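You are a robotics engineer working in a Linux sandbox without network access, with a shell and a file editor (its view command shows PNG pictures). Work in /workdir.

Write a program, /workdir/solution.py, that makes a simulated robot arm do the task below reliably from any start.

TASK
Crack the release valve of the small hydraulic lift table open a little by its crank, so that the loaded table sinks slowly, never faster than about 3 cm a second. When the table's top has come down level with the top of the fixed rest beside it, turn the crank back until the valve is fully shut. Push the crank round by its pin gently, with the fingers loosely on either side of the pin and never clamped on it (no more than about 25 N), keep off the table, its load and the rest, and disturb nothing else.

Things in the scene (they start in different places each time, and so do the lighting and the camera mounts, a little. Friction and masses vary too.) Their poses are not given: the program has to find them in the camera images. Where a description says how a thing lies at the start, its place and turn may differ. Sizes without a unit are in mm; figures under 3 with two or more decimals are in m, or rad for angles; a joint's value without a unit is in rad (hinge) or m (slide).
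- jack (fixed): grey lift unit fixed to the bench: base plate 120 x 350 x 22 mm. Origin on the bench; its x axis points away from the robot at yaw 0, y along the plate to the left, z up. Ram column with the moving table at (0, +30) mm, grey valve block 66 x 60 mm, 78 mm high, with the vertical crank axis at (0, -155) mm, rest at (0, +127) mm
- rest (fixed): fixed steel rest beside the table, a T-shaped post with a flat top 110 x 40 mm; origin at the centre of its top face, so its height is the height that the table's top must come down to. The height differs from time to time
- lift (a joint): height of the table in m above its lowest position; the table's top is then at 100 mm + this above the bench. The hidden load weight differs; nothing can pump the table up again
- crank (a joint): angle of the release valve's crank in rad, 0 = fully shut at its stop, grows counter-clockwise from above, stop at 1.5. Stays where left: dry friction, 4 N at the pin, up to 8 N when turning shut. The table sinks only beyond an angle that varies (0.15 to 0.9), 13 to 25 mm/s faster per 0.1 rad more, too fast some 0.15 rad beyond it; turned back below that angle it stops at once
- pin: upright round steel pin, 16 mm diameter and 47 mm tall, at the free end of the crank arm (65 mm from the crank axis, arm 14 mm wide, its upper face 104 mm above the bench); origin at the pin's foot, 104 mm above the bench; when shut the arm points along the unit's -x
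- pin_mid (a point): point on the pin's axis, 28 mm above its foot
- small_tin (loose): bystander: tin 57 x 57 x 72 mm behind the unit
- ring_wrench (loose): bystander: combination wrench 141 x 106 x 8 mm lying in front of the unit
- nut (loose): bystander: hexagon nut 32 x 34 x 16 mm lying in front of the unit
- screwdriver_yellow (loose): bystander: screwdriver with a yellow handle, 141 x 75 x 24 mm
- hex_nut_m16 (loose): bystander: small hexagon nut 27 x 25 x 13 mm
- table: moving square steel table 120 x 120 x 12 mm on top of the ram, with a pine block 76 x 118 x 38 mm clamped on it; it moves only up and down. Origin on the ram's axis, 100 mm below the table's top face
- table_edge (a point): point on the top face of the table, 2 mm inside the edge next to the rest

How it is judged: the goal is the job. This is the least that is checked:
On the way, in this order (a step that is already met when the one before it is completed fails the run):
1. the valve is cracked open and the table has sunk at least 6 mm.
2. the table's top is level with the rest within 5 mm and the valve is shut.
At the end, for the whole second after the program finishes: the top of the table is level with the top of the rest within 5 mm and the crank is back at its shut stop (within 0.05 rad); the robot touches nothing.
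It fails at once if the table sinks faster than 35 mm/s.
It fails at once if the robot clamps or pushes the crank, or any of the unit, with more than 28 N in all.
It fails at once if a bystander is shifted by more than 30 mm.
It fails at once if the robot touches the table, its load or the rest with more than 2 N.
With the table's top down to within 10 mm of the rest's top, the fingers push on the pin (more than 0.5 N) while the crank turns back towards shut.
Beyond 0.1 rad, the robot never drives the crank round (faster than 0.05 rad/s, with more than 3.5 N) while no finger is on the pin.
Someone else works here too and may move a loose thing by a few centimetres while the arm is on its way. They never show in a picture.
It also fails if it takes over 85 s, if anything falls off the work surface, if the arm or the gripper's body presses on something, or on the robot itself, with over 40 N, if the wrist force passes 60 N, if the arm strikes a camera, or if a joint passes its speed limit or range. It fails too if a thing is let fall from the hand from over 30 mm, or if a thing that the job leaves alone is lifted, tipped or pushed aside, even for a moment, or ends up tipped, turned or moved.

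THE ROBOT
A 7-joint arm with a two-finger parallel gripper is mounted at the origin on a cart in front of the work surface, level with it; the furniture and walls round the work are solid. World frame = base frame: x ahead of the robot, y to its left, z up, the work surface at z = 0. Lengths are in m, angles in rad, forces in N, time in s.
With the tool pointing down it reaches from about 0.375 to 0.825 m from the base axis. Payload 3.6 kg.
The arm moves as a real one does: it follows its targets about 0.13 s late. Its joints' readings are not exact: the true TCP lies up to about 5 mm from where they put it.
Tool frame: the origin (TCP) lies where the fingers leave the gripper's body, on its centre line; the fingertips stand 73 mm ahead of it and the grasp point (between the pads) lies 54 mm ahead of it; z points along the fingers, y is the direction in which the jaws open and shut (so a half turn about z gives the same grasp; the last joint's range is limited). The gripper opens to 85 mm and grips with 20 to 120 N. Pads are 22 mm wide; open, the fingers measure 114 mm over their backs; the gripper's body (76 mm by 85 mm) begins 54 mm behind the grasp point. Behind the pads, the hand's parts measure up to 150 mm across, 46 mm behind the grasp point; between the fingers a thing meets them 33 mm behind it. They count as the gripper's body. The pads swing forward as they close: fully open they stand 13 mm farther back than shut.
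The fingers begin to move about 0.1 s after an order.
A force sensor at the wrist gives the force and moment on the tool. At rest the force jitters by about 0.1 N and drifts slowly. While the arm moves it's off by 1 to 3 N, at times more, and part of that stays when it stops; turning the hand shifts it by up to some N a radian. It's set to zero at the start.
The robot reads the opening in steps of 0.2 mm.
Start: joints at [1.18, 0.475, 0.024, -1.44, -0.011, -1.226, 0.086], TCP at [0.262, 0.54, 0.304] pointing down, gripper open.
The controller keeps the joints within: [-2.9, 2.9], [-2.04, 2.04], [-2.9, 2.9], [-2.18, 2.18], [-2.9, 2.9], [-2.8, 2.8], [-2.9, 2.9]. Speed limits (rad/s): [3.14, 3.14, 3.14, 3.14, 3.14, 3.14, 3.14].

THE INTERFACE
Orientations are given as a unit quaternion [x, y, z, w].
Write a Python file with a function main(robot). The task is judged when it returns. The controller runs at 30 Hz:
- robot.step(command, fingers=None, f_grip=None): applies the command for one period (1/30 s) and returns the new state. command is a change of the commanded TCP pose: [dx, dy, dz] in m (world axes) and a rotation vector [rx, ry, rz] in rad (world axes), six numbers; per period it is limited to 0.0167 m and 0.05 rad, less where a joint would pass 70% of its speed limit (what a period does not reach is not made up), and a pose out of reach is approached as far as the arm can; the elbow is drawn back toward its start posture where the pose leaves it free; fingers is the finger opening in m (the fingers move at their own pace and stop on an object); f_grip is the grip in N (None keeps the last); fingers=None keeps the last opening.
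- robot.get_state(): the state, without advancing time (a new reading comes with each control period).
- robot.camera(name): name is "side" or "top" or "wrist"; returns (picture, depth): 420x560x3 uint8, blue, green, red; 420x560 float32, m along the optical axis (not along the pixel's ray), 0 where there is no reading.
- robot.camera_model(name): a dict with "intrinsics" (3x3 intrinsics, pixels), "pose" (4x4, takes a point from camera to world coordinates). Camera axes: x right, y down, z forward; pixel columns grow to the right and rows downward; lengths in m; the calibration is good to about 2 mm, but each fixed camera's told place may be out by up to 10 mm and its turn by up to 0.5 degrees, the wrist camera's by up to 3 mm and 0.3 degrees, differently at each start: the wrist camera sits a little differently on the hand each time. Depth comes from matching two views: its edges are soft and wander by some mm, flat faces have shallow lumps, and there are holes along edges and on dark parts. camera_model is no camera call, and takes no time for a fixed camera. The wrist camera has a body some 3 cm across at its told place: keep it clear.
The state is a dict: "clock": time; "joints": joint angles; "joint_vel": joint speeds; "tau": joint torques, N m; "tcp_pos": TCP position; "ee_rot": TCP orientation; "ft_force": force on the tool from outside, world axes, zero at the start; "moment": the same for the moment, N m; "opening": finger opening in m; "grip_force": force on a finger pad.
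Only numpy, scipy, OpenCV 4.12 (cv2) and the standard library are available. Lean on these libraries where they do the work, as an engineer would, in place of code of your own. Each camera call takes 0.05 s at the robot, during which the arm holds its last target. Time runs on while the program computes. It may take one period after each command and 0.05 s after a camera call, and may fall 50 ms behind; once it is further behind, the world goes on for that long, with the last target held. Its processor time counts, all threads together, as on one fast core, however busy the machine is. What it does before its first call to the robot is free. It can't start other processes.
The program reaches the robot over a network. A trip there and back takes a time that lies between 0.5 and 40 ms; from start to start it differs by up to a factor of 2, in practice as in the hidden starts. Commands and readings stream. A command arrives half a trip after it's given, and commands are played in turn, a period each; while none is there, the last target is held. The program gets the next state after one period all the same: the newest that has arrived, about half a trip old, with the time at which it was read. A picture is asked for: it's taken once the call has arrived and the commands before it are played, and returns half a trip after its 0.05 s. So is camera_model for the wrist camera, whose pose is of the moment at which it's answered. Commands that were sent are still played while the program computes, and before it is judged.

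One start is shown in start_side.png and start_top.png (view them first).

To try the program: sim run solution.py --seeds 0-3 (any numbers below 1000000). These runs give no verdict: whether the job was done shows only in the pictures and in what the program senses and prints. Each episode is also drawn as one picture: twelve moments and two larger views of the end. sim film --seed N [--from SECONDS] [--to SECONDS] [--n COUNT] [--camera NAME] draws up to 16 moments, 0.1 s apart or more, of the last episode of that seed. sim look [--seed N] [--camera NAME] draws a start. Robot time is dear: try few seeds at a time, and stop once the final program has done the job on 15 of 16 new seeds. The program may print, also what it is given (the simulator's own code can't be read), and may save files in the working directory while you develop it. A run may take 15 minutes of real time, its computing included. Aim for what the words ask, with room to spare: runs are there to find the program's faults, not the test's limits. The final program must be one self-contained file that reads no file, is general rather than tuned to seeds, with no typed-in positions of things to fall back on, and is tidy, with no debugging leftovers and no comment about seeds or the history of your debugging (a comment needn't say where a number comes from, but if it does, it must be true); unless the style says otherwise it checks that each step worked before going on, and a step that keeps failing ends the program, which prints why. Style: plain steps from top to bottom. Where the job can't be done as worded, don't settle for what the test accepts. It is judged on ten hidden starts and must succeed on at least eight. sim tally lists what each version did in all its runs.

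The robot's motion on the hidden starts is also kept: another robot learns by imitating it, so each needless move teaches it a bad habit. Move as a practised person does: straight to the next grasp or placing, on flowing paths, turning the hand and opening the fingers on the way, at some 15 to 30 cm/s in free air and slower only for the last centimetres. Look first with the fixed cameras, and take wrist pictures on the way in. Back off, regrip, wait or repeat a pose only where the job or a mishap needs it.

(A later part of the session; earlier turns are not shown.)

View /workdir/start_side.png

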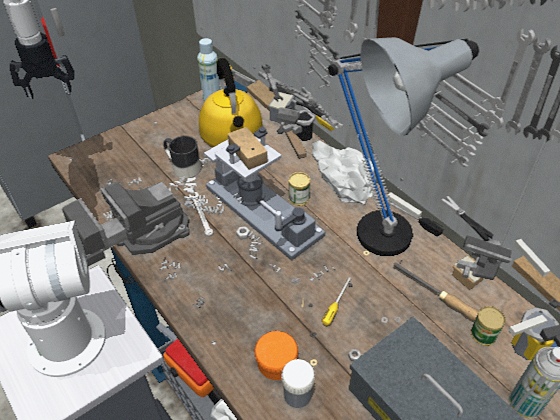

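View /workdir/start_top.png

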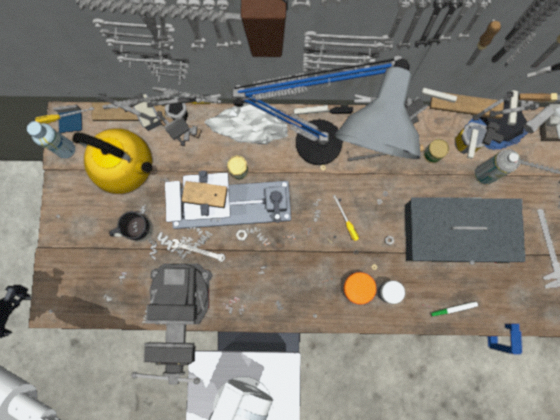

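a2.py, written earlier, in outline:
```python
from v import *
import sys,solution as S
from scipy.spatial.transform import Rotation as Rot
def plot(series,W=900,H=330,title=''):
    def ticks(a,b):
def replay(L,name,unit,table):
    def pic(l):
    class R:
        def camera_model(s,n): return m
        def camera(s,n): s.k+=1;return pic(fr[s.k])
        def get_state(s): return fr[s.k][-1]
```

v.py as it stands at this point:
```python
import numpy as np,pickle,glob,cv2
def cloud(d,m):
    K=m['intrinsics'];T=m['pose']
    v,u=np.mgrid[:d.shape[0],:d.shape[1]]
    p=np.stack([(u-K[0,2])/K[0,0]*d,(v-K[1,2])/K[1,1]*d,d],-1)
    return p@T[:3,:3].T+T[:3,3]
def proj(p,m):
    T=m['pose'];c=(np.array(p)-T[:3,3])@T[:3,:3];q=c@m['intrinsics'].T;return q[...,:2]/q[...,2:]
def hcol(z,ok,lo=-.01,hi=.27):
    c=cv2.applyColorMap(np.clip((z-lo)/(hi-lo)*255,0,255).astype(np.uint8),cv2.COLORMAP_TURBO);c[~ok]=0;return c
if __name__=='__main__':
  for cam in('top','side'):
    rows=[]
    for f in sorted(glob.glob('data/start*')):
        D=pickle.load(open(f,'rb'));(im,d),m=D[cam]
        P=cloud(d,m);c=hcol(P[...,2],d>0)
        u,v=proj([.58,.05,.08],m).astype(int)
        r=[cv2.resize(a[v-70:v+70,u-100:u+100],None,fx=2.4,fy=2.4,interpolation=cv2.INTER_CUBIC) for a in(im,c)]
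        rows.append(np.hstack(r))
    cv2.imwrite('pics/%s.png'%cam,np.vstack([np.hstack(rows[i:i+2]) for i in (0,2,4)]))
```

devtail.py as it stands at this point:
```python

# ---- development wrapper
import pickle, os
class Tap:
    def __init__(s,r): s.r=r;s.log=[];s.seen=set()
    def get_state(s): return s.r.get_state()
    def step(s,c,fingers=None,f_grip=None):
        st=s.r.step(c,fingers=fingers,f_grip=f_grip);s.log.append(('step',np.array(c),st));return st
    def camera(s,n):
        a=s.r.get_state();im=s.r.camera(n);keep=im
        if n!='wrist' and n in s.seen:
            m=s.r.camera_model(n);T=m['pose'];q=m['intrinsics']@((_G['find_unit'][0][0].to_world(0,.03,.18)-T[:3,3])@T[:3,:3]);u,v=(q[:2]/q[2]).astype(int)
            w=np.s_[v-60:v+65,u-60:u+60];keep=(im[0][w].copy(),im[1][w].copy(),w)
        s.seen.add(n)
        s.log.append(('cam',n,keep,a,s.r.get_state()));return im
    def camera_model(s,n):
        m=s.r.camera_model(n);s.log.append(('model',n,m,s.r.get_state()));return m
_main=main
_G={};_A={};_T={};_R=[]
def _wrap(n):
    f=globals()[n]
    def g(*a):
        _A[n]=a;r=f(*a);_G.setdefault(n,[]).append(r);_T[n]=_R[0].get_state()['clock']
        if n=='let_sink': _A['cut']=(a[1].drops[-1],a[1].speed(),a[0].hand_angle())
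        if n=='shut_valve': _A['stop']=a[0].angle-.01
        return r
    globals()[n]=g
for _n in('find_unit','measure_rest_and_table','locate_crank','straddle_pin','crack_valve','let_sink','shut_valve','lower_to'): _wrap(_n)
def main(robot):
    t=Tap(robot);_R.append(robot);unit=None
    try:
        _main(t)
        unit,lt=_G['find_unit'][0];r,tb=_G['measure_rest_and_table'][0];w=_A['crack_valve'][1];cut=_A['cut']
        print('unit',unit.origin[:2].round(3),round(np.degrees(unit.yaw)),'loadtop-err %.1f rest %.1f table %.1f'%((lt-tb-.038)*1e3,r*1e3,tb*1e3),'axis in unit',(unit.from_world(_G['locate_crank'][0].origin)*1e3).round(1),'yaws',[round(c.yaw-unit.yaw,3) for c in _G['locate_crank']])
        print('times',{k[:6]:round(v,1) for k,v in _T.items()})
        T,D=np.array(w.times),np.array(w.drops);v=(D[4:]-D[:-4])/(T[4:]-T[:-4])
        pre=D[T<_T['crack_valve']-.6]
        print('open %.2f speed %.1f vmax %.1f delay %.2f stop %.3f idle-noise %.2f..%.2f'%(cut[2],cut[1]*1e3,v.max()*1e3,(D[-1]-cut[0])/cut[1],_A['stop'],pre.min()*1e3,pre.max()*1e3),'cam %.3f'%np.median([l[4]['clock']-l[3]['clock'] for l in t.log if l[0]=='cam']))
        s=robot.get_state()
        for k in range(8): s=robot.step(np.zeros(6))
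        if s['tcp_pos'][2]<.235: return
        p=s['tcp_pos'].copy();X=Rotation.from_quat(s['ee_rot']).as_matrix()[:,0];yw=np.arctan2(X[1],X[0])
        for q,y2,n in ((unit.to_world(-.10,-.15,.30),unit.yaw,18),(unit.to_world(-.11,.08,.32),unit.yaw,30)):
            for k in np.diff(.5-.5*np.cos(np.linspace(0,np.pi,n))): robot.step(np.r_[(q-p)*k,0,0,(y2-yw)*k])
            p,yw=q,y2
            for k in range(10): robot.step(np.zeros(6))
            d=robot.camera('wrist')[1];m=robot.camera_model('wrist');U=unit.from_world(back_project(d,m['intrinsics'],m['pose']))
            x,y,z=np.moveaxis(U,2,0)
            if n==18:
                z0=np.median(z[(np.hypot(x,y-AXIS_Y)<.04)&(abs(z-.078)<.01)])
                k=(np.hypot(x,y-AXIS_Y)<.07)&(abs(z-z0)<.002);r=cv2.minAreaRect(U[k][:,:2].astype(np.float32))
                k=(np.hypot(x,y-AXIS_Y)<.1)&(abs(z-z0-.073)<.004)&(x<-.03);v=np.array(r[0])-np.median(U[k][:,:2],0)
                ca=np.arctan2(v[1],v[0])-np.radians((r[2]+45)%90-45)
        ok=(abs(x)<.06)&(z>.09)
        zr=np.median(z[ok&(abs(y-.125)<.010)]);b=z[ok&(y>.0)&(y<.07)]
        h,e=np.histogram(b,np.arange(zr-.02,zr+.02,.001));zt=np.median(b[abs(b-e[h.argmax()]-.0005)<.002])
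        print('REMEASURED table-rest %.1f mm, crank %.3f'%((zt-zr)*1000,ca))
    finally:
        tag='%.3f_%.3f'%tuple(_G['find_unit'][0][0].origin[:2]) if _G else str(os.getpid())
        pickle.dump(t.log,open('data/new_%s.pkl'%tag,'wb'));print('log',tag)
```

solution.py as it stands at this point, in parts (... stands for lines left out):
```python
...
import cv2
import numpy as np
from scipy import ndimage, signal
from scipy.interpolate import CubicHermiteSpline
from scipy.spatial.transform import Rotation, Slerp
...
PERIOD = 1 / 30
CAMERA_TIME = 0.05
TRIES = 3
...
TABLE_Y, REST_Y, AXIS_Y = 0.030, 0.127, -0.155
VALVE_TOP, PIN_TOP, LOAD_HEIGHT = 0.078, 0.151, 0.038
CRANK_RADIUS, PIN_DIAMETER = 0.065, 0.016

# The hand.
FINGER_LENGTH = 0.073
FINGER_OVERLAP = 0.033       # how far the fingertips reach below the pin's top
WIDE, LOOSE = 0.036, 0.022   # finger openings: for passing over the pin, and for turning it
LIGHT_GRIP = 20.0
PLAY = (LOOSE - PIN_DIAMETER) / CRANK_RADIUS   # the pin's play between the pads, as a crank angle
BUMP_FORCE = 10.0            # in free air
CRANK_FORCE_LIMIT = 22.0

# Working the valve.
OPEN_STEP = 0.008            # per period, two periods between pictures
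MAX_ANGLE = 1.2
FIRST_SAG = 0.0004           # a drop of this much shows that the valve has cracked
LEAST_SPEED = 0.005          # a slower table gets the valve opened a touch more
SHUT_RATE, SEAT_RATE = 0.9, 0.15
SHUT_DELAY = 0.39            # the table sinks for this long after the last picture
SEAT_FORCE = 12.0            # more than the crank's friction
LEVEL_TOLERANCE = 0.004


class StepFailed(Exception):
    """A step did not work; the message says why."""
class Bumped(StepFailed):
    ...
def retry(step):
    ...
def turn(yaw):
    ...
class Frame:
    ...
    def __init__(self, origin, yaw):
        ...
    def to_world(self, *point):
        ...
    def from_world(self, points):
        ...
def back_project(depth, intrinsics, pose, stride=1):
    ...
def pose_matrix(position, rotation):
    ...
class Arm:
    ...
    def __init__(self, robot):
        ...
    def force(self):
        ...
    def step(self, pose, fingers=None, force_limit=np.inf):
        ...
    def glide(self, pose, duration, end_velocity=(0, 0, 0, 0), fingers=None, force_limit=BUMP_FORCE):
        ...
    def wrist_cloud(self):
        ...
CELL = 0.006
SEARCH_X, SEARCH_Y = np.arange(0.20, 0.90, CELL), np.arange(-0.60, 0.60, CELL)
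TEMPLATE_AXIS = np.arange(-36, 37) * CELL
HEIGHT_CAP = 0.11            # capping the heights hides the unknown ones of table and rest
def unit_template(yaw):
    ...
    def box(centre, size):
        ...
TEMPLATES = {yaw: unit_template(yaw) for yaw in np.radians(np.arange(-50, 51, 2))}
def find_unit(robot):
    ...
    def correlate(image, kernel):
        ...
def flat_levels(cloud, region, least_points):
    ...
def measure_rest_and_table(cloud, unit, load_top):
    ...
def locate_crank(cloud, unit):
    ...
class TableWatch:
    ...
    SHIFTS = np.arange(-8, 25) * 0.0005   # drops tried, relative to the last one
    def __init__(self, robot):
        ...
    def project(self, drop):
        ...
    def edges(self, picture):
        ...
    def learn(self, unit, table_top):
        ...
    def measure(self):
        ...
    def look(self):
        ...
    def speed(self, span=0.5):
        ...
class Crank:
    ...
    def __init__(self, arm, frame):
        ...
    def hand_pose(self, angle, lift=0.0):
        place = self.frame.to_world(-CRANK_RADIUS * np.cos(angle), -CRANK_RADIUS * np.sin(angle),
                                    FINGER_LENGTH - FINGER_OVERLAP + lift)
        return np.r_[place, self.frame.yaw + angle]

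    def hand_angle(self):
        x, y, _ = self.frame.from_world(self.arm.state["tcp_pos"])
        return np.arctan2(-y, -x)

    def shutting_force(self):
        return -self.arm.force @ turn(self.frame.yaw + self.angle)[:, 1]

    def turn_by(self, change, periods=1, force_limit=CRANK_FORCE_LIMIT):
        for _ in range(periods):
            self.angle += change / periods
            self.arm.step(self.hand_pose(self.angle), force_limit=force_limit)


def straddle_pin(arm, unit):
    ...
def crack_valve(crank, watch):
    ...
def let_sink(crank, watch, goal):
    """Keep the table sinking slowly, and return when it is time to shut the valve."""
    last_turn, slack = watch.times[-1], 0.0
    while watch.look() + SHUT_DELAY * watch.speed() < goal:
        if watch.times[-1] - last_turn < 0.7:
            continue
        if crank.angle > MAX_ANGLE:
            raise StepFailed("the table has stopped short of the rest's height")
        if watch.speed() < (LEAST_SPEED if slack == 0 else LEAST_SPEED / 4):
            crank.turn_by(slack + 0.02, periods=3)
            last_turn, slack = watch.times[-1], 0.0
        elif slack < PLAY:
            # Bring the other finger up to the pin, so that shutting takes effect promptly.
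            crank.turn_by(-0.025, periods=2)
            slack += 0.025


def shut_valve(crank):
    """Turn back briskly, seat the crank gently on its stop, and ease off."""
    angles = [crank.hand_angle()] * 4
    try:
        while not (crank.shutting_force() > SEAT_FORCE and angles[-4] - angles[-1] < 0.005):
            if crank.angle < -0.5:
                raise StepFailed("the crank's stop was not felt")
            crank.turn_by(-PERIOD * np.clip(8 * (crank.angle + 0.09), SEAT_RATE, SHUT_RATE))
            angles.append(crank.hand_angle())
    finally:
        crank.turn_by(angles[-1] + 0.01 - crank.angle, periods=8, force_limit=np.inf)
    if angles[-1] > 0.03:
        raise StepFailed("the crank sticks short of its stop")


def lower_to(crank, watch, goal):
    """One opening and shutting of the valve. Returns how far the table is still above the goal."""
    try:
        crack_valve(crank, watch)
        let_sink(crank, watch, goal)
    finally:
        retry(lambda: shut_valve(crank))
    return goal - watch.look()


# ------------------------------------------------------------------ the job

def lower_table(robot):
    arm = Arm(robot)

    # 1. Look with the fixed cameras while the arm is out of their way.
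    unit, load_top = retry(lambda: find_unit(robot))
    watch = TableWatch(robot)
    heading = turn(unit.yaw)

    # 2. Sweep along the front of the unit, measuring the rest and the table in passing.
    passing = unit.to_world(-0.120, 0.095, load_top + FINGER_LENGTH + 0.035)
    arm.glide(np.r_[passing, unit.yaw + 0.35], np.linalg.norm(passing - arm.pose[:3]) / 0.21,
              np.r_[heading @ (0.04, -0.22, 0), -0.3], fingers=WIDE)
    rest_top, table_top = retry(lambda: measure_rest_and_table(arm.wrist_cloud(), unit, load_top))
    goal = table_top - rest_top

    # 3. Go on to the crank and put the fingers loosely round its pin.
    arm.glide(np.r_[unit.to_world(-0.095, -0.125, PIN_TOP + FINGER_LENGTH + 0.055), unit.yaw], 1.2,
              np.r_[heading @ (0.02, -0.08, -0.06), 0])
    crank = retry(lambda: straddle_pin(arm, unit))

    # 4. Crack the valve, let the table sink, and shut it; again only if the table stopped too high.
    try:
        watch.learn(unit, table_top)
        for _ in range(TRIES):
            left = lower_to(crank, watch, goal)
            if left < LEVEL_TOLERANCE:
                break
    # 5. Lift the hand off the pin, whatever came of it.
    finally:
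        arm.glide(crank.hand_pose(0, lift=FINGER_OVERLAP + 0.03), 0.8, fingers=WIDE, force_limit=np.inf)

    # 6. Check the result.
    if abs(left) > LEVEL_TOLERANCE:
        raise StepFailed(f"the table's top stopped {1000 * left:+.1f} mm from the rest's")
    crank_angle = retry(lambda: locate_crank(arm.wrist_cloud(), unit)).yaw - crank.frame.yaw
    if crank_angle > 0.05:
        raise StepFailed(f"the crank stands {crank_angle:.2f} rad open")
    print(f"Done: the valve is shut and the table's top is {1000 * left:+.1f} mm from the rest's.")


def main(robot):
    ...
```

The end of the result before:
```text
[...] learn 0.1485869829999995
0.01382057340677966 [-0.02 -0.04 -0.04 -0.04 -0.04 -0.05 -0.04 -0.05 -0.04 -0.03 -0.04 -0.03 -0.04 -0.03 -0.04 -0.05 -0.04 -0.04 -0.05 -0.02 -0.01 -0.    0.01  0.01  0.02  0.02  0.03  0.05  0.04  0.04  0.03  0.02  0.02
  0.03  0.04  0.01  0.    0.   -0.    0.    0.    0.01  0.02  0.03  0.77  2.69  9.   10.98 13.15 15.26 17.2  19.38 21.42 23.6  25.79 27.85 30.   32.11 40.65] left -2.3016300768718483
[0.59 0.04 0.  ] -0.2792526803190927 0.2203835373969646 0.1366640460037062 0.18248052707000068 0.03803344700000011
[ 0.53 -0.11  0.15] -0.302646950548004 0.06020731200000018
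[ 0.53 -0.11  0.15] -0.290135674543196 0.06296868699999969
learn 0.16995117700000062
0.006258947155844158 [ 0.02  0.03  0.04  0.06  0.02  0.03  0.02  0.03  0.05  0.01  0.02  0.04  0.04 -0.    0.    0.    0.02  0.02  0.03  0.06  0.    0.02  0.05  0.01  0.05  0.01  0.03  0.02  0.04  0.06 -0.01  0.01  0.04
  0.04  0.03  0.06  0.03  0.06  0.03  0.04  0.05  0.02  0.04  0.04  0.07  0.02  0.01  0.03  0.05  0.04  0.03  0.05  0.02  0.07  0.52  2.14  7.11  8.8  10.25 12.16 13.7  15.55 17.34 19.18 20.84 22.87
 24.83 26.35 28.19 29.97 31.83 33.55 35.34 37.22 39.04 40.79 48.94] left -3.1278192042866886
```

```bash
cd /workdir; cat solution.py devtail.py > dev.py; time sim run dev.py --seeds 2-5
```

```text
seed 2: ran (23.47 s, 0.09 s of it while the program computed)
  peaks (forces smoothed over 0.04 s; joint_speed as a share of its limit): {'wrist_N': 16.28, 'joint_speed': 0.3}
  printed:
    Done: the valve is shut and the table's top is +0.6 mm from the rest's.
    unit [0.56  0.048] -16 loadtop-err 0.5 rest 125.3 table 176.6 axis in unit [  -8.3 -169.   152.2] yaws [np.float64(-0.013), np.float64(0.001)]
    times {'find_u': 0.2, 'measur': 2.4, 'locate': 19.5, 'stradd': 5.1, 'crack_': 12.5, 'let_si': 16.5, 'shut_v': 18.5, 'lower_': 18.6}
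    open 0.74 speed 11.5 vmax 12.9 delay 0.30 stop -0.051 idle-noise -0.06..0.08 cam 0.075
    REMEASURED table-rest 1.3 mm, crank 0.000
    log 0.560_0.048
seed 3: ran (24.17 s, 0.17 s of it while the program computed)
  peaks (forces smoothed over 0.04 s; joint_speed as a share of its limit): {'wrist_N': 17.02, 'joint_speed': 0.29}
  printed:
    Done: the valve is shut and the table's top is +1.8 mm from the rest's.
    unit [0.566 0.012] -6 loadtop-err -3.4 rest 132.5 table 179.3 axis in unit [  -0.2 -149.7  153. ] yaws [np.float64(0.015), np.float64(0.035)]
    times {'find_u': 0.2, 'measur': 2.5, 'locate': 20.1, 'stradd': 5.3, 'crack_': 13.2, 'let_si': 16.7, 'shut_v': 19.2, 'lower_': 19.3}
    open 0.89 speed 12.0 vmax 12.4 delay 0.17 stop -0.043 idle-noise -0.04..0.05 cam 0.067
    REMEASURED table-rest 1.9 mm, crank 0.013
    log 0.566_0.012
seed 4: ran (22.06 s, 0.15 s of it while the program computed)
  peaks (forces smoothed over 0.04 s; joint_speed as a share of its limit): {'wrist_N': 14.24, 'joint_speed': 0.29}
  printed:
    Done: the valve is shut and the table's top is +1.2 mm from the rest's.
    unit [0.596 0.06 ] -16 loadtop-err 2.6 rest 135.3 table 180.8 axis in unit [   4.5 -162.3  148.4] yaws [np.float64(-0.008), np.float64(-0.001)]
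    times {'find_u': 0.2, 'measur': 2.4, 'locate': 18.1, 'stradd': 5.2, 'crack_': 11.6, 'let_si': 15.5, 'shut_v': 17.2, 'lower_': 17.2}
    open 0.68 speed 10.6 vmax 11.4 delay 0.24 stop -0.038 idle-noise -0.05..0.06 cam 0.067
    REMEASURED table-rest 1.0 mm, crank -0.001
    log 0.596_0.060
seed 5: ran (21.11 s, 0.15 s of it while the program computed)
  peaks (forces smoothed over 0.04 s; joint_speed as a share of its limit): {'wrist_N': 15.06, 'joint_speed': 0.29}
  printed:
    Done: the valve is shut and the table's top is +1.3 mm from the rest's.
    unit [0.584 0.042] -12 loadtop-err 0.3 rest 128.4 table 172.6 axis in unit [   1.2 -160.8  150.2] yaws [np.float64(0.007), np.float64(0.02)]
    times {'find_u': 0.2, 'measur': 2.4, 'locate': 17.1, 'stradd': 5.2, 'crack_': 11.1, 'let_si': 14.5, 'shut_v': 16.1, 'lower_': 16.2}
    open 0.58 speed 11.6 vmax 12.2 delay 0.26 stop -0.045 idle-noise -0.04..0.08 cam 0.075
    REMEASURED table-rest 1.7 mm, crank 0.015
    log 0.584_0.042
seed 2 drawn, picture: /workdir/pics/film_18_2.png
seed 3 drawn, picture: /workdir/pics/film_18_3.png
seed 4 drawn, picture: /workdir/pics/film_18_4.png
seed 5 drawn, picture: /workdir/pics/film_18_5.png
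4 run

real	6m31.851s
user	0m0.071s
sys	0m0.032s
```

```bash
cd /workdir; cat > a4.py <<'E'
from a2 import plot
from v import *
import sys,solution as S
from scipy.spatial.transform import Rotation as Rot
rows=[]
for f in (sys.argv[1:] or sorted(glob.glob('data/new_*'))):
    L=pickle.load(open(f,'rb'));st=[l for l in L if l[0]=='step'];al=[l[-1] for l in L]
    t=np.array([l[2]['clock'] for l in st]);yaw=lambda s:np.arctan2(*Rot.from_quat(s['ee_rot']).as_matrix()[1::-1,0])
    ta,i=np.unique([s['clock'] for s in al],return_index=True);al=[al[k] for k in i];P=np.array([s['tcp_pos'] for s in al]);v=np.linalg.norm(np.diff(P,axis=0),axis=1)/np.diff(ta)
    k=ta[1:]<6.5;a=plot([(ta[1:][k],v[k]*1000),(ta[1:][k],P[1:,2][k]*1000)],600,260,'speed, z')
    i0=np.searchsorted(ta,5.4);Y=np.array([yaw(s) for s in al]);Y0=Y[i0];ax=P[i0]+S.turn(Y0)@[.065,0,0];q=(P-ax)@S.turn(Y0);A=np.arctan2(-q[:,1],-q[:,0])
    F=np.array([(s['ft_force']-al[i0]['ft_force'])@S.turn(y) for s,y in zip(al,Y)]);k=ta>5.4
    b=plot([(ta[k],A[k]),(ta[k],Y[k]-Y0)],600,260,'hand angle, yaw');k=ta>ta[-1]-6.5
    c=plot([(ta[k],F[k,1]),(ta[k],F[k,0]),(ta[k],F[k,2]),(ta[k],np.clip(A[k]*100,-20,20))],750,260,'Ft Fr Fz angle*100')
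    rows.append(np.hstack([a,b,c]))
cv2.imwrite('pics/p.png',np.vstack(rows))
E
python3 a4.py
```

View /workdir/pics/p.png

View /workdir/pics/film_18_3.png

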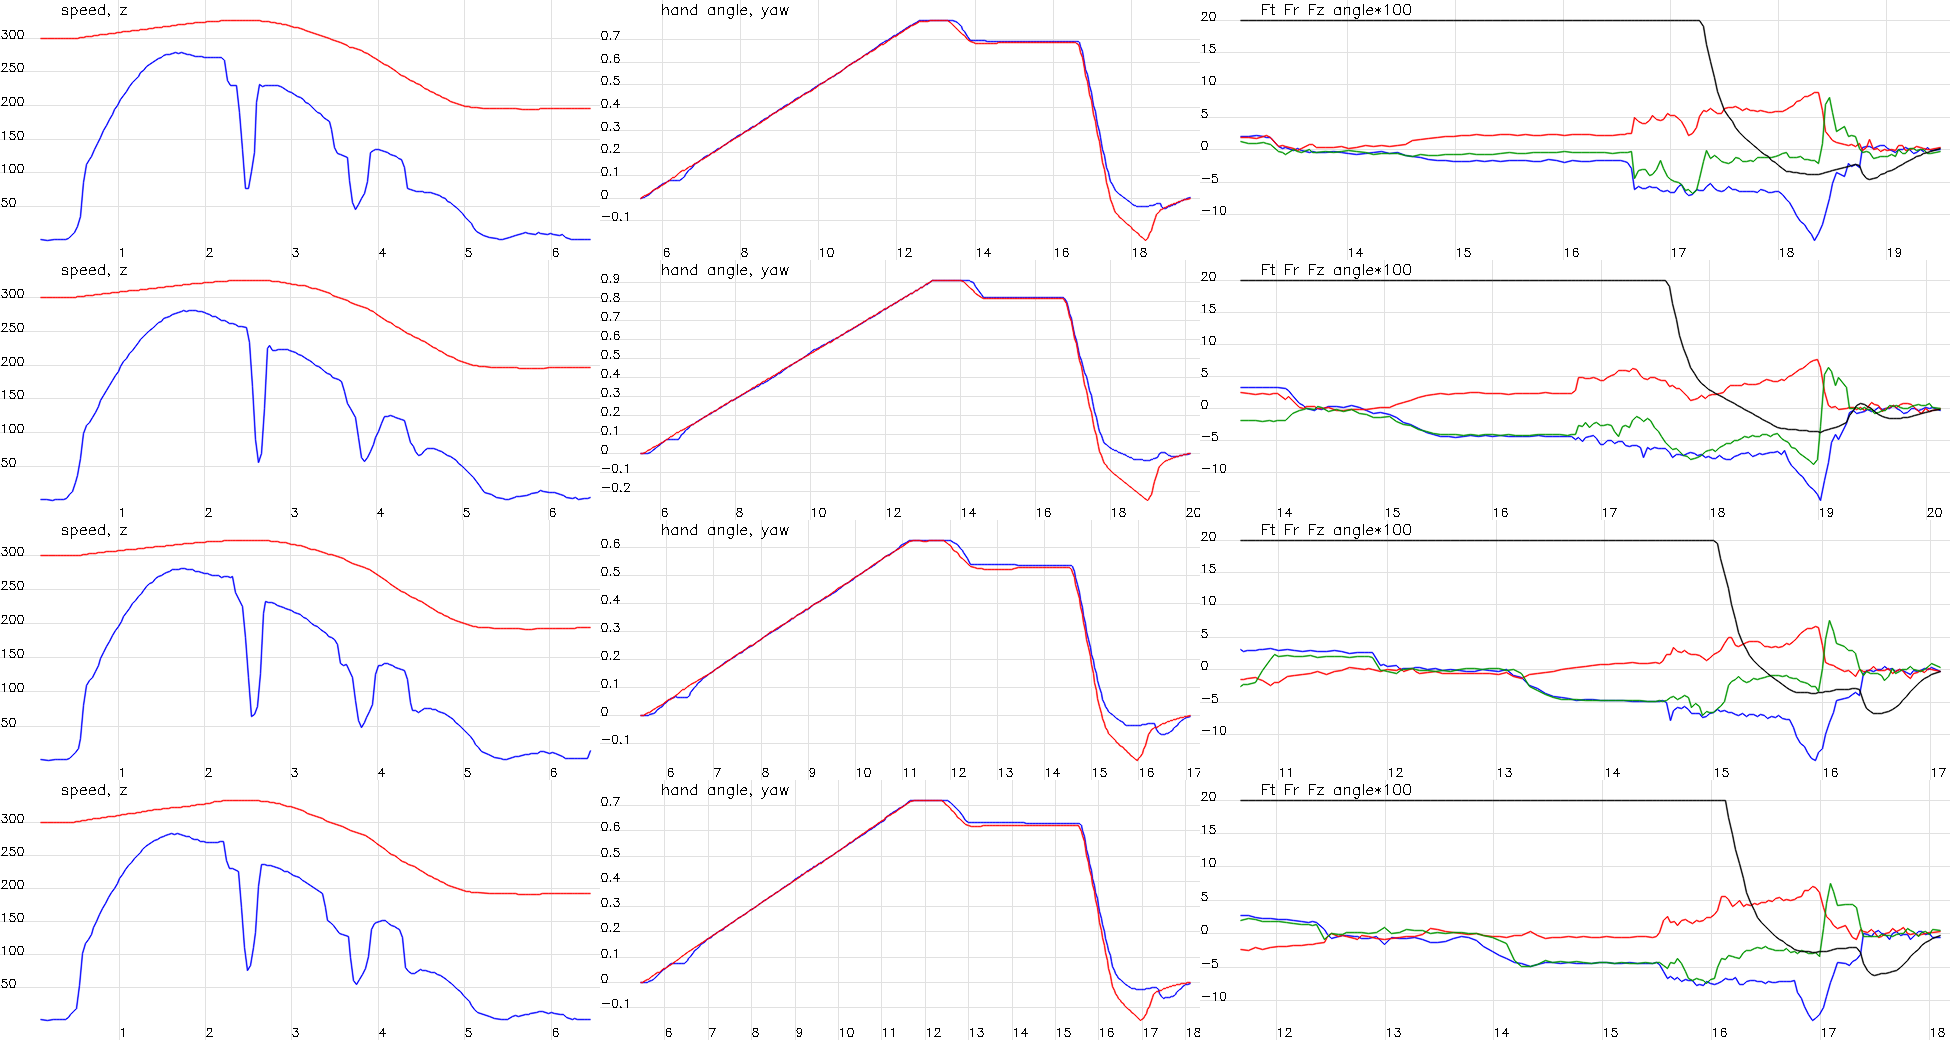

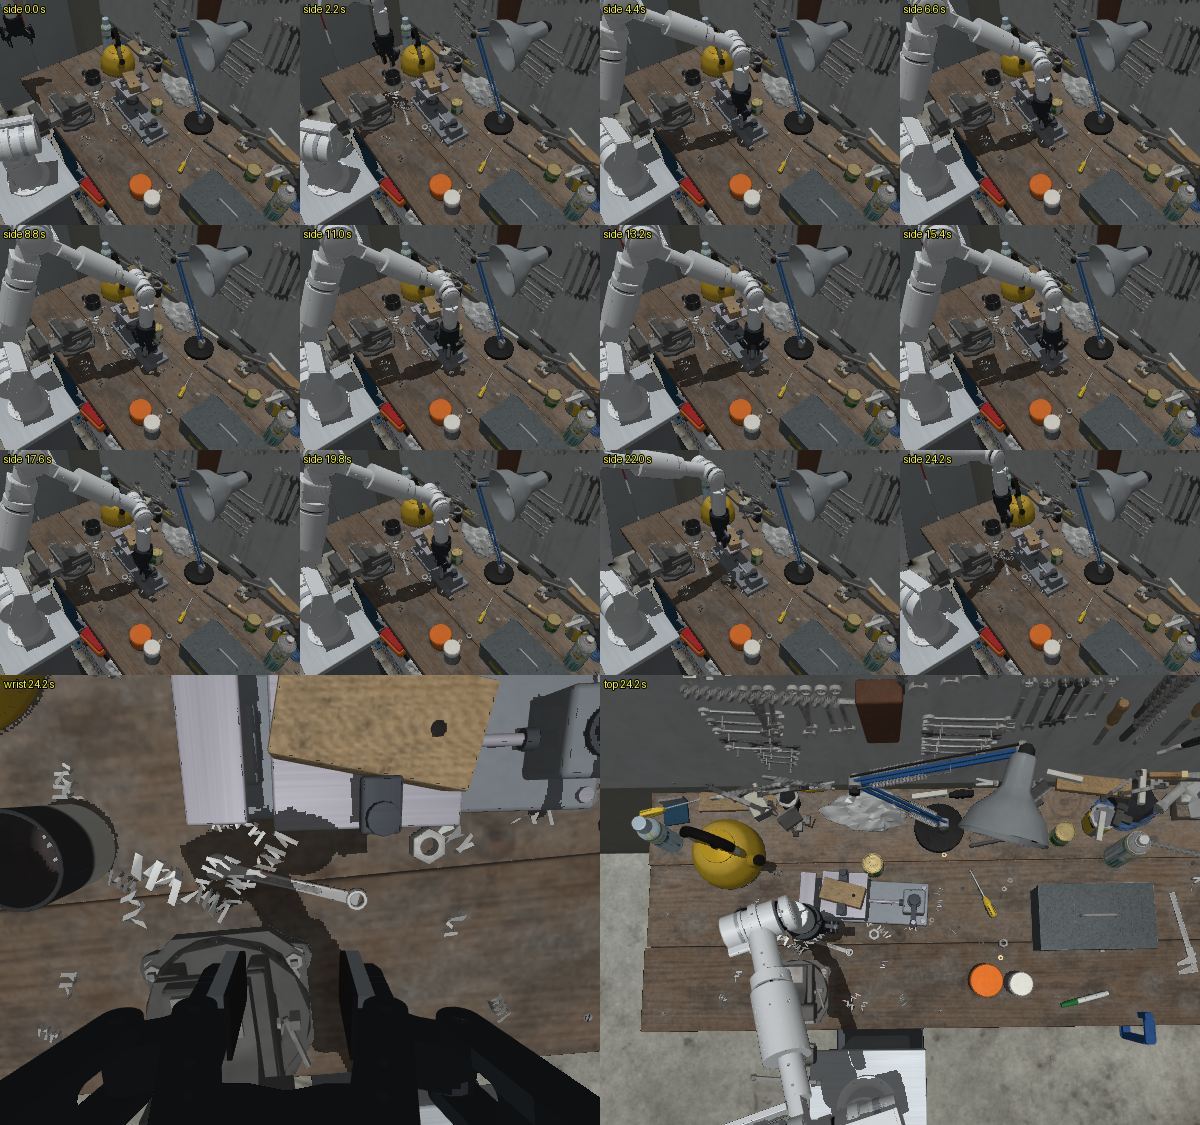

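```bash
cd /workdir; python3 - <<'E'
s=open('solution.py').read()
def rep(a,b):
    global s
    assert s.count(a)==1,a
    s=s.replace(a,b)
rep("SHUT_DELAY = 0.39 ","SHUT_DELAY = 0.34 ")
rep("BUMP_FORCE = 10.0 ","BUMP_FORCE = 12.0 ")
rep("""        elif slack < PLAY:
            # Bring the other finger up to the pin, so that shutting takes effect promptly.
            crank.turn_by(-0.025, periods=2)
            slack += 0.025
""","""        elif slack < 0.7 * PLAY:
            # Bring the other finger close to the pin, so that shutting takes effect promptly.
            crank.turn_by(-PLAY / 4, periods=2)
            slack += PLAY / 4
""")
rep("""def lower_to(crank, watch, goal):
    \"\"\"One opening and shutting of the valve. Returns how far the table is still above the goal.\"\"\"
    try:
        crack_valve(crank, watch)
        let_sink(crank, watch, goal)
    finally:
        retry(lambda: shut_valve(crank))
    return goal - watch.look()
""","""def lower_by(crank, watch, goal):
    \"\"\"Open and shut the valve, again if the table stops too high. Returns the height left over.\"\"\"
    for _ in range(TRIES):
        try:
            crack_valve(crank, watch)
            let_sink(crank, watch, goal)
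        finally:   # the valve is shut whatever went wrong
            retry(lambda: shut_valve(crank))
        left = goal - watch.look()
        if left < LEVEL_TOLERANCE:
            break
    return left
""")
a=s.index("    # 4. Crack the valve");b=s.index("    if abs(left)")
s=s[:a]+"""    # 4. Crack the valve, let the table sink, shut the valve, and lift the hand off the pin.
    try:
        watch.learn(unit, table_top)
        left = lower_by(crank, watch, table_top - rest_top)
    finally:
        clear = crank.hand_pose(max(crank.angle, 0), lift=FINGER_OVERLAP + 0.03)
        arm.glide(clear, 0.8, fingers=WIDE, force_limit=np.inf)

    # 5. Check the result.
"""+s[b:]
rep("    goal = table_top - rest_top\n","")
open('solution.py','w').write(s)
E
sed -i "s/'lower_to'/'lower_by'/; s/round(c.yaw-unit.yaw,3)/round(float(c.yaw-unit.yaw),3)/" devtail.py
python3 - <<'E'
import pickle,glob,numpy as np
for f in glob.glob('/workdir/data/new_*'):
    L=pickle.load(open(f,'rb'));print(max(np.linalg.norm(l[2]['ft_force']) for l in L if l[0]=='step' and l[2]['clock']<5.3))
E
mkdir -p data/old; mv data/new_* data/old; cat solution.py devtail.py > dev.py; time sim run dev.py --seeds 6-11
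```

```text
3.577401236998056
3.3418149225224374
4.1996943291312805
2.7923598604078044
seed 6: ran (21.41 s, 0.32 s of it while the program computed)
  peaks (forces smoothed over 0.04 s; joint_speed as a share of its limit): {'wrist_N': 13.07, 'joint_speed': 0.38}
  printed:
    Done: the valve is shut and the table's top is -1.5 mm from the rest's.
    unit [0.584 0.024] -8 loadtop-err -5.9 rest 138.7 table 183.5 axis in unit [  -7.5 -161.   154.9] yaws [-0.016, -0.018]
    times {'find_u': 0.2, 'measur': 2.5, 'locate': 17.3, 'stradd': 5.3, 'crack_': 10.4, 'let_si': 13.9, 'shut_v': 16.4, 'lower_': 16.4}
    open 0.57 speed 11.3 vmax 12.2 delay 0.43 stop -0.061 idle-noise -0.11..-0.00 cam 0.067
    REMEASURED table-rest -1.6 mm, crank 0.004
    log 0.584_0.024
seed 7: ran (26.57 s, 0.23 s of it while the program computed)
  peaks (forces smoothed over 0.04 s; joint_speed as a share of its limit): {'wrist_N': 16.3, 'joint_speed': 0.34}
  printed:
    Done: the valve is shut and the table's top is -0.8 mm from the rest's.
    unit [0.578 0.084] -12 loadtop-err -2.3 rest 122.8 table 192.5 axis in unit [  -4.  -160.1  153.2] yaws [-0.021, -0.007]
    times {'find_u': 0.2, 'measur': 2.3, 'locate': 22.5, 'stradd': 5.1, 'crack_': 12.1, 'let_si': 19.1, 'shut_v': 21.6, 'lower_': 21.6}
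    open 0.73 speed 9.1 vmax 10.1 delay 0.42 stop -0.038 idle-noise -0.05..0.08 cam 0.075
    REMEASURED table-rest -0.5 mm, crank -0.031
    log 0.578_0.084
seed 8: ran (21.57 s, 0.33 s of it while the program computed)
  peaks (forces smoothed over 0.04 s; joint_speed as a share of its limit): {'wrist_N': 15.43, 'joint_speed': 0.4}
  printed:
    Done: the valve is shut and the table's top is -1.8 mm from the rest's.
    unit [0.56 0.09] 0 loadtop-err -1.8 rest 130.4 table 184.8 axis in unit [  -5.7 -158.7  151.8] yaws [-0.002, 0.001]
    times {'find_u': 0.2, 'measur': 2.3, 'locate': 17.4, 'stradd': 5.1, 'crack_': 10.1, 'let_si': 14.3, 'shut_v': 16.4, 'lower_': 16.5}
    open 0.51 speed 12.1 vmax 12.4 delay 0.42 stop -0.039 idle-noise -0.00..0.06 cam 0.083
    REMEASURED table-rest -1.4 mm, crank -0.010
    log 0.560_0.090
seed 9: ran (24.57 s, 0.31 s of it while the program computed)
  peaks (forces smoothed over 0.04 s; joint_speed as a share of its limit): {'wrist_N': 20.01, 'joint_speed': 0.39}
  printed:
    Done: the valve is shut and the table's top is -0.9 mm from the rest's.
    unit [0.602 0.084] 0 loadtop-err -0.5 rest 140.4 table 186.8 axis in unit [ -11.7 -169.7  151.9] yaws [-0.01, 0.002]
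    times {'find_u': 0.2, 'measur': 2.4, 'locate': 20.5, 'stradd': 5.2, 'crack_': 12.6, 'let_si': 16.4, 'shut_v': 19.5, 'lower_': 19.6}
    open 0.79 speed 10.7 vmax 11.6 delay 0.41 stop -0.090 idle-noise -0.06..0.01 cam 0.075
    REMEASURED table-rest -0.3 mm, crank 0.006
    log 0.602_0.084
seed 10: ran (26.05 s, 0.33 s of it while the program computed)
  peaks (forces smoothed over 0.04 s; joint_speed as a share of its limit): {'wrist_N': 16.3, 'joint_speed': 0.33}
  printed:
    Done: the valve is shut and the table's top is -0.6 mm from the rest's.
    unit [0.56 0.  ] -14 loadtop-err 2.0 rest 133.8 table 187.0 axis in unit [  -3.6 -166.2  149.7] yaws [-0.017, 0.002]
    times {'find_u': 0.2, 'measur': 2.6, 'locate': 21.9, 'stradd': 5.4, 'crack_': 13.8, 'let_si': 18.5, 'shut_v': 20.9, 'lower_': 21.0}
    open 0.88 speed 10.5 vmax 11.5 delay 0.32 stop -0.010 idle-noise -0.13..-0.01 cam 0.083
    REMEASURED table-rest -0.6 mm, crank -0.001
    log 0.560_0.000
seed 11: ran (23.4 s, 0.21 s of it while the program computed)
  peaks (forces smoothed over 0.04 s; joint_speed as a share of its limit): {'wrist_N': 15.76, 'joint_speed': 0.29}
  printed:
    Done: the valve is shut and the table's top is -0.8 mm from the rest's.
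    unit [0.56  0.054] -4 loadtop-err -3.2 rest 139.3 table 176.1 axis in unit [   6.6 -159.9  150.6] yaws [-0.014, -0.01]
    times {'find_u': 0.2, 'measur': 2.4, 'locate': 19.3, 'stradd': 5.2, 'crack_': 12.2, 'let_si': 15.7, 'shut_v': 18.4, 'lower_': 18.4}
    open 0.75 speed 9.8 vmax 10.3 delay 0.41 stop -0.087 idle-noise -0.08..0.01 cam 0.075
    REMEASURED table-rest -0.3 mm, crank -0.036
    log 0.560_0.054
seed 6 drawn, picture: /workdir/pics/film_24_6.png
seed 7 drawn, picture: /workdir/pics/film_24_7.png
seed 8 drawn, picture: /workdir/pics/film_24_8.png
seed 9 drawn, picture: /workdir/pics/film_24_9.png
seed 10 drawn, picture: /workdir/pics/film_24_10.png
seed 11 drawn, picture: /workdir/pics/film_24_11.png
6 run

real	9m49.143s
user	0m0.056s
sys	0m0.016s
```

```bash
cd /workdir; python3 a4.py data/new_0.602_0.084.pkl data/new_0.560_0.054.pkl data/new_0.560_0.000.pkl data/new_0.584_0.024.pkl data/new_0.578_0.084.pkl
```

View /workdir/pics/p.png

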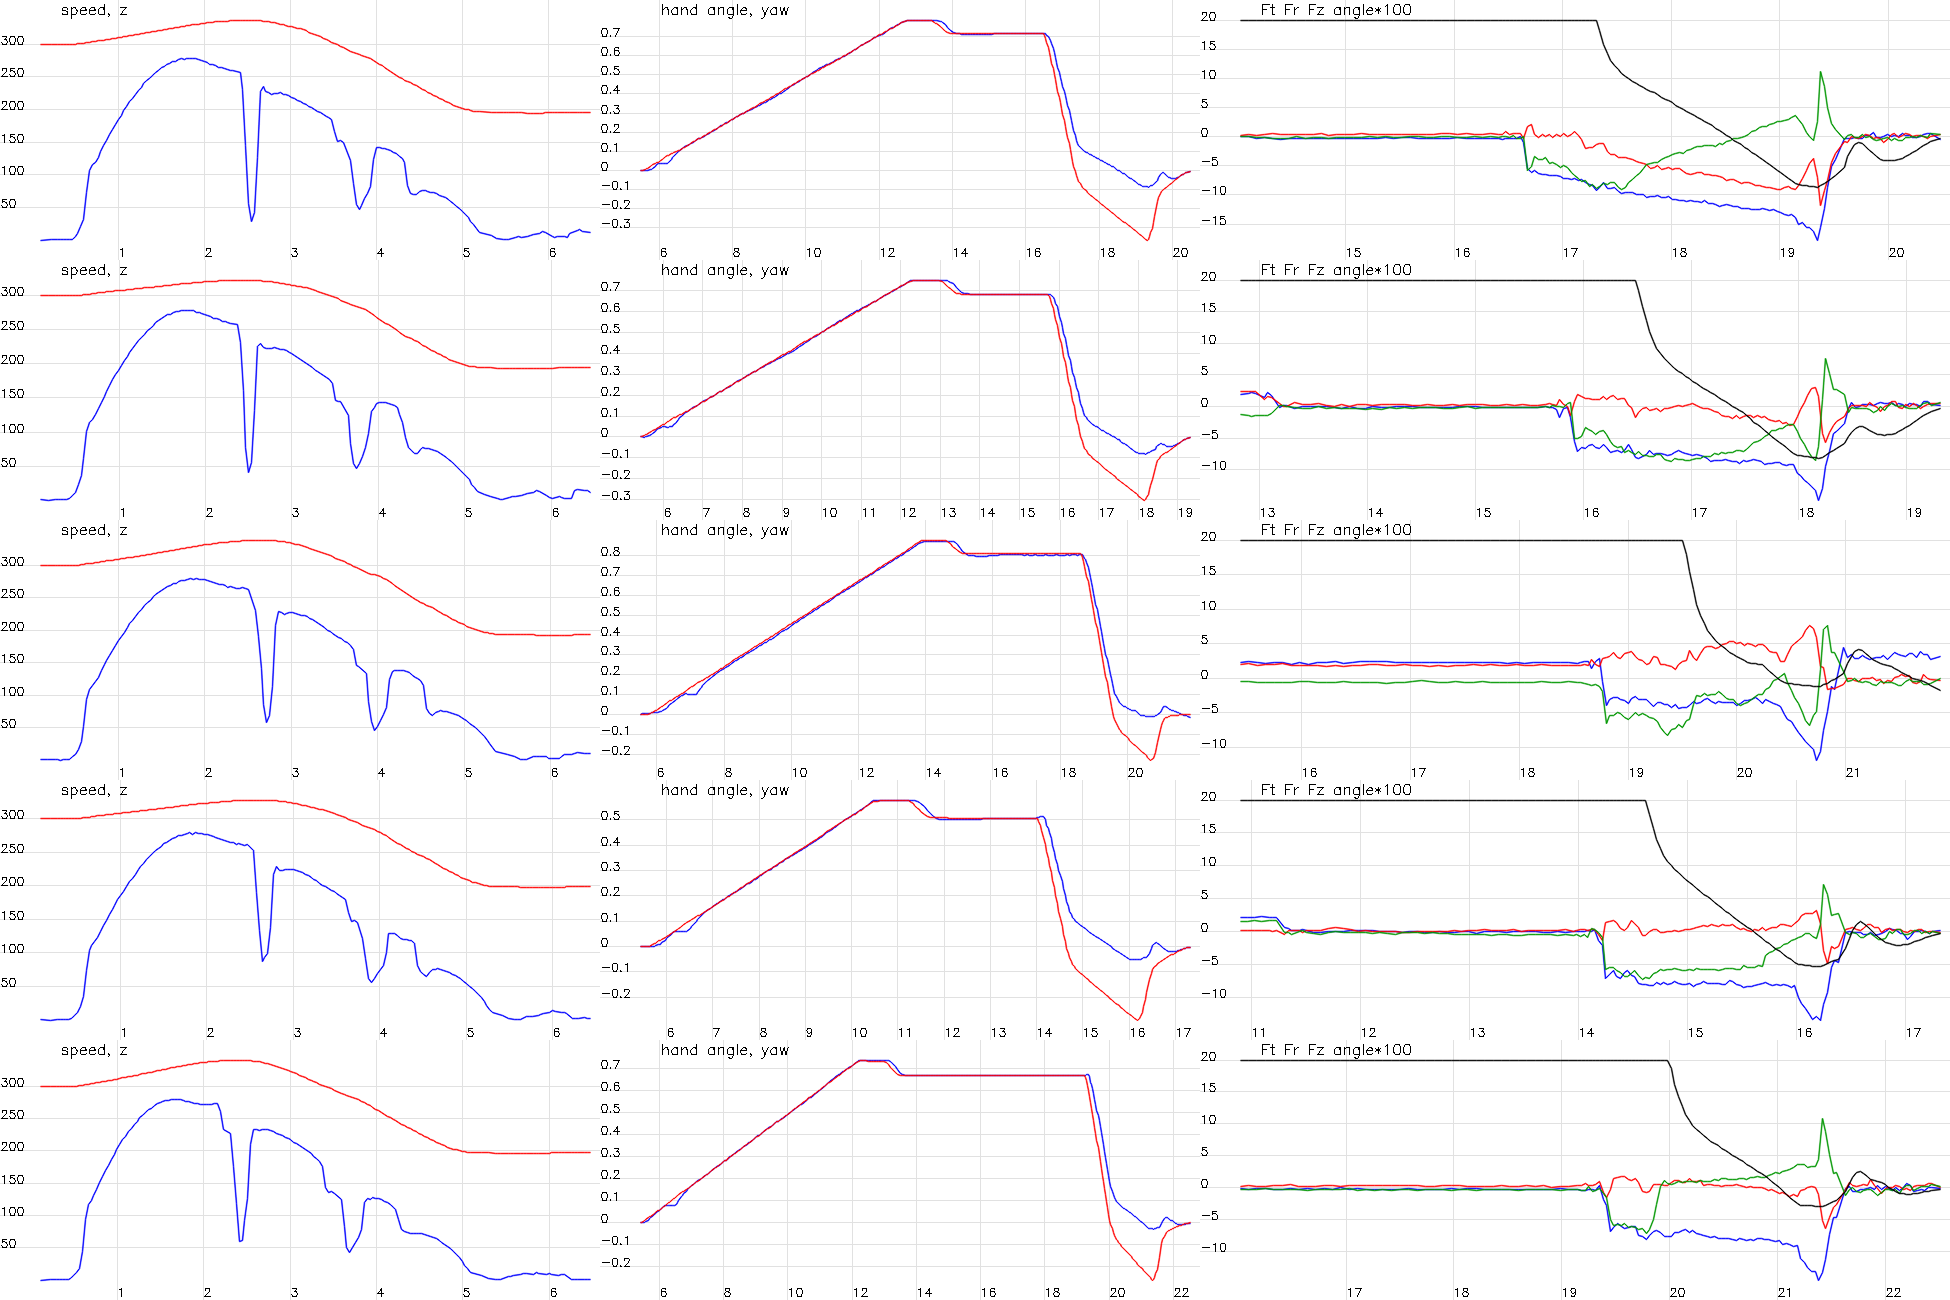

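```bash
cd /workdir; python3 - <<'E'
s=open('solution.py').read()
def rep(a,b):
    global s
    assert s.count(a)==1,a
    s=s.replace(a,b)
rep("SHUT_DELAY = 0.34 ","SHUT_DELAY = 0.42 ")
rep("""        place = self.frame.to_world(-CRANK_RADIUS * np.cos(angle), -CRANK_RADIUS * np.sin(angle),
                                    FINGER_LENGTH - FINGER_OVERLAP + lift)
        return np.r_[place, self.frame.yaw + angle]
""","""        \"\"\"On the pin's circle; past the shut angle it goes straight on, to press squarely.\"\"\"
        arc, straight = max(angle, 0), min(angle, 0)
        place = self.frame.to_world(-CRANK_RADIUS * np.cos(arc), -CRANK_RADIUS * (np.sin(arc) + straight),
                                    FINGER_LENGTH - FINGER_OVERLAP + lift)
        return np.r_[place, self.frame.yaw + arc]
""")
rep("turn(self.frame.yaw + self.angle)[:, 1]","turn(self.arm.pose[3])[:, 1]")
rep("""    def turn_by(self, change, periods=1, force_limit=CRANK_FORCE_LIMIT):""","""    def turn_by(self, change, periods=1):""")
rep("self.hand_pose(self.angle), force_limit=force_limit)\n","""self.hand_pose(self.angle), force_limit=CRANK_FORCE_LIMIT)

    def ease_off(self):
        \"\"\"Take the load off the pin, staying on the side that shuts the valve.\"\"\"
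        self.angle = self.hand_angle() - 0.02
        self.arm.glide(self.hand_pose(self.angle), 0.4, force_limit=np.inf)
""")
rep("""            crank.turn_by(-PERIOD * np.clip(8 * (crank.angle + 0.09), SEAT_RATE, SHUT_RATE))
""","""            # Slow down once both the command and the trailing hand are near the stop.
            rate = max(8 * (crank.angle + 0.09), 2.5 * (angles[-1] + 0.02))
            crank.turn_by(-PERIOD * np.clip(rate, SEAT_RATE, SHUT_RATE))
""")
rep("crank.turn_by(angles[-1] + 0.01 - crank.angle, periods=8, force_limit=np.inf)","crank.ease_off()")
rep("if angles[-1] > 0.03:","if angles[-1] > 0.05:")
open('solution.py','w').write(s)
E
sed -i "s/a\[0\].angle-.01/a[0].angle+.02/" devtail.py
mv data/new_* data/old; cat solution.py devtail.py > dev.py; time sim run dev.py --seeds 9,10,12,13; python3 a4.py
```

View /workdir/pics/p.png

```text
seed 9: ran (23.69 s, 0.13 s of it while the program computed)
  peaks (forces smoothed over 0.04 s; joint_speed as a share of its limit): {'wrist_N': 16.88, 'joint_speed': 0.33}
  printed:
    Done: the valve is shut and the table's top is +0.2 mm from the rest's.
    unit [0.602 0.084] 0 loadtop-err -0.6 rest 140.4 table 186.9 axis in unit [ -12.  -169.4  151.8] yaws [-0.003, 0.003]
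    times {'find_u': 0.2, 'measur': 2.4, 'locate': 19.7, 'stradd': 5.2, 'crack_': 12.6, 'let_si': 16.3, 'shut_v': 18.7, 'lower_': 18.8}
    open 0.79 speed 10.8 vmax 11.6 delay 0.40 stop -0.076 idle-noise -0.07..0.00 cam 0.075
    REMEASURED table-rest 0.8 mm, crank 0.031
    log 0.602_0.084
seed 10: ran (25.78 s, 0.17 s of it while the program computed)
  peaks (forces smoothed over 0.04 s; joint_speed as a share of its limit): {'wrist_N': 16.82, 'joint_speed': 0.32}
  printed:
    Done: the valve is shut and the table's top is +0.0 mm from the rest's.
    unit [0.56 0.  ] -14 loadtop-err 1.9 rest 133.8 table 187.1 axis in unit [  -3.8 -165.8  149.7] yaws [-0.015, -0.003]
    times {'find_u': 0.1, 'measur': 2.5, 'locate': 21.7, 'stradd': 5.3, 'crack_': 13.8, 'let_si': 18.7, 'shut_v': 20.8, 'lower_': 20.9}
    open 0.89 speed 9.7 vmax 10.7 delay 0.33 stop -0.004 idle-noise -0.09..0.05 cam 0.083
    REMEASURED table-rest -0.1 mm, crank 0.008
    log 0.560_0.000
seed 12: ran (24.97 s, 0.15 s of it while the program computed)
  peaks (forces smoothed over 0.04 s; joint_speed as a share of its limit): {'wrist_N': 15.84, 'joint_speed': 0.29}
  printed:
    Done: the valve is shut and the table's top is +0.9 mm from the rest's.
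    unit [0.578 0.048] 4 loadtop-err -2.3 rest 132.8 table 181.4 axis in unit [  -7.9 -166.9  154.5] yaws [-0.013, -0.007]
    times {'find_u': 0.1, 'measur': 2.4, 'locate': 20.9, 'stradd': 5.2, 'crack_': 13.0, 'let_si': 17.6, 'shut_v': 19.9, 'lower_': 20.0}
    open 0.83 speed 9.5 vmax 10.3 delay 0.31 stop -0.052 idle-noise -0.07..0.07 cam 0.083
    REMEASURED table-rest 1.4 mm, crank 0.030
    log 0.578_0.048
seed 13: ran (24.36 s, 0.17 s of it while the program computed)
  peaks (forces smoothed over 0.04 s; joint_speed as a share of its limit): {'wrist_N': 20.54, 'joint_speed': 0.38}
  printed:
    Done: the valve is shut and the table's top is -0.2 mm from the rest's.
    unit [0.608 0.066] -12 loadtop-err -3.3 rest 137.1 table 184.4 axis in unit [  -6.6 -165.9  154.5] yaws [-0.01, -0.001]
    times {'find_u': 0.2, 'measur': 2.4, 'locate': 20.3, 'stradd': 5.2, 'crack_': 12.9, 'let_si': 17.0, 'shut_v': 19.3, 'lower_': 19.4}
    open 0.80 speed 10.5 vmax 10.9 delay 0.39 stop -0.064 idle-noise -0.06..-0.01 cam 0.083
    REMEASURED table-rest 0.9 mm, crank -0.028
    log 0.608_0.066
seed 9 drawn, picture: /workdir/pics/film_28_9.png
seed 10 drawn, picture: /workdir/pics/film_28_10.png
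seed 12 drawn, picture: /workdir/pics/film_28_12.png
seed 13 drawn, picture: /workdir/pics/film_28_13.png
4 run

real	9m3.079s
user	0m0.082s
sys	0m0.022s
```

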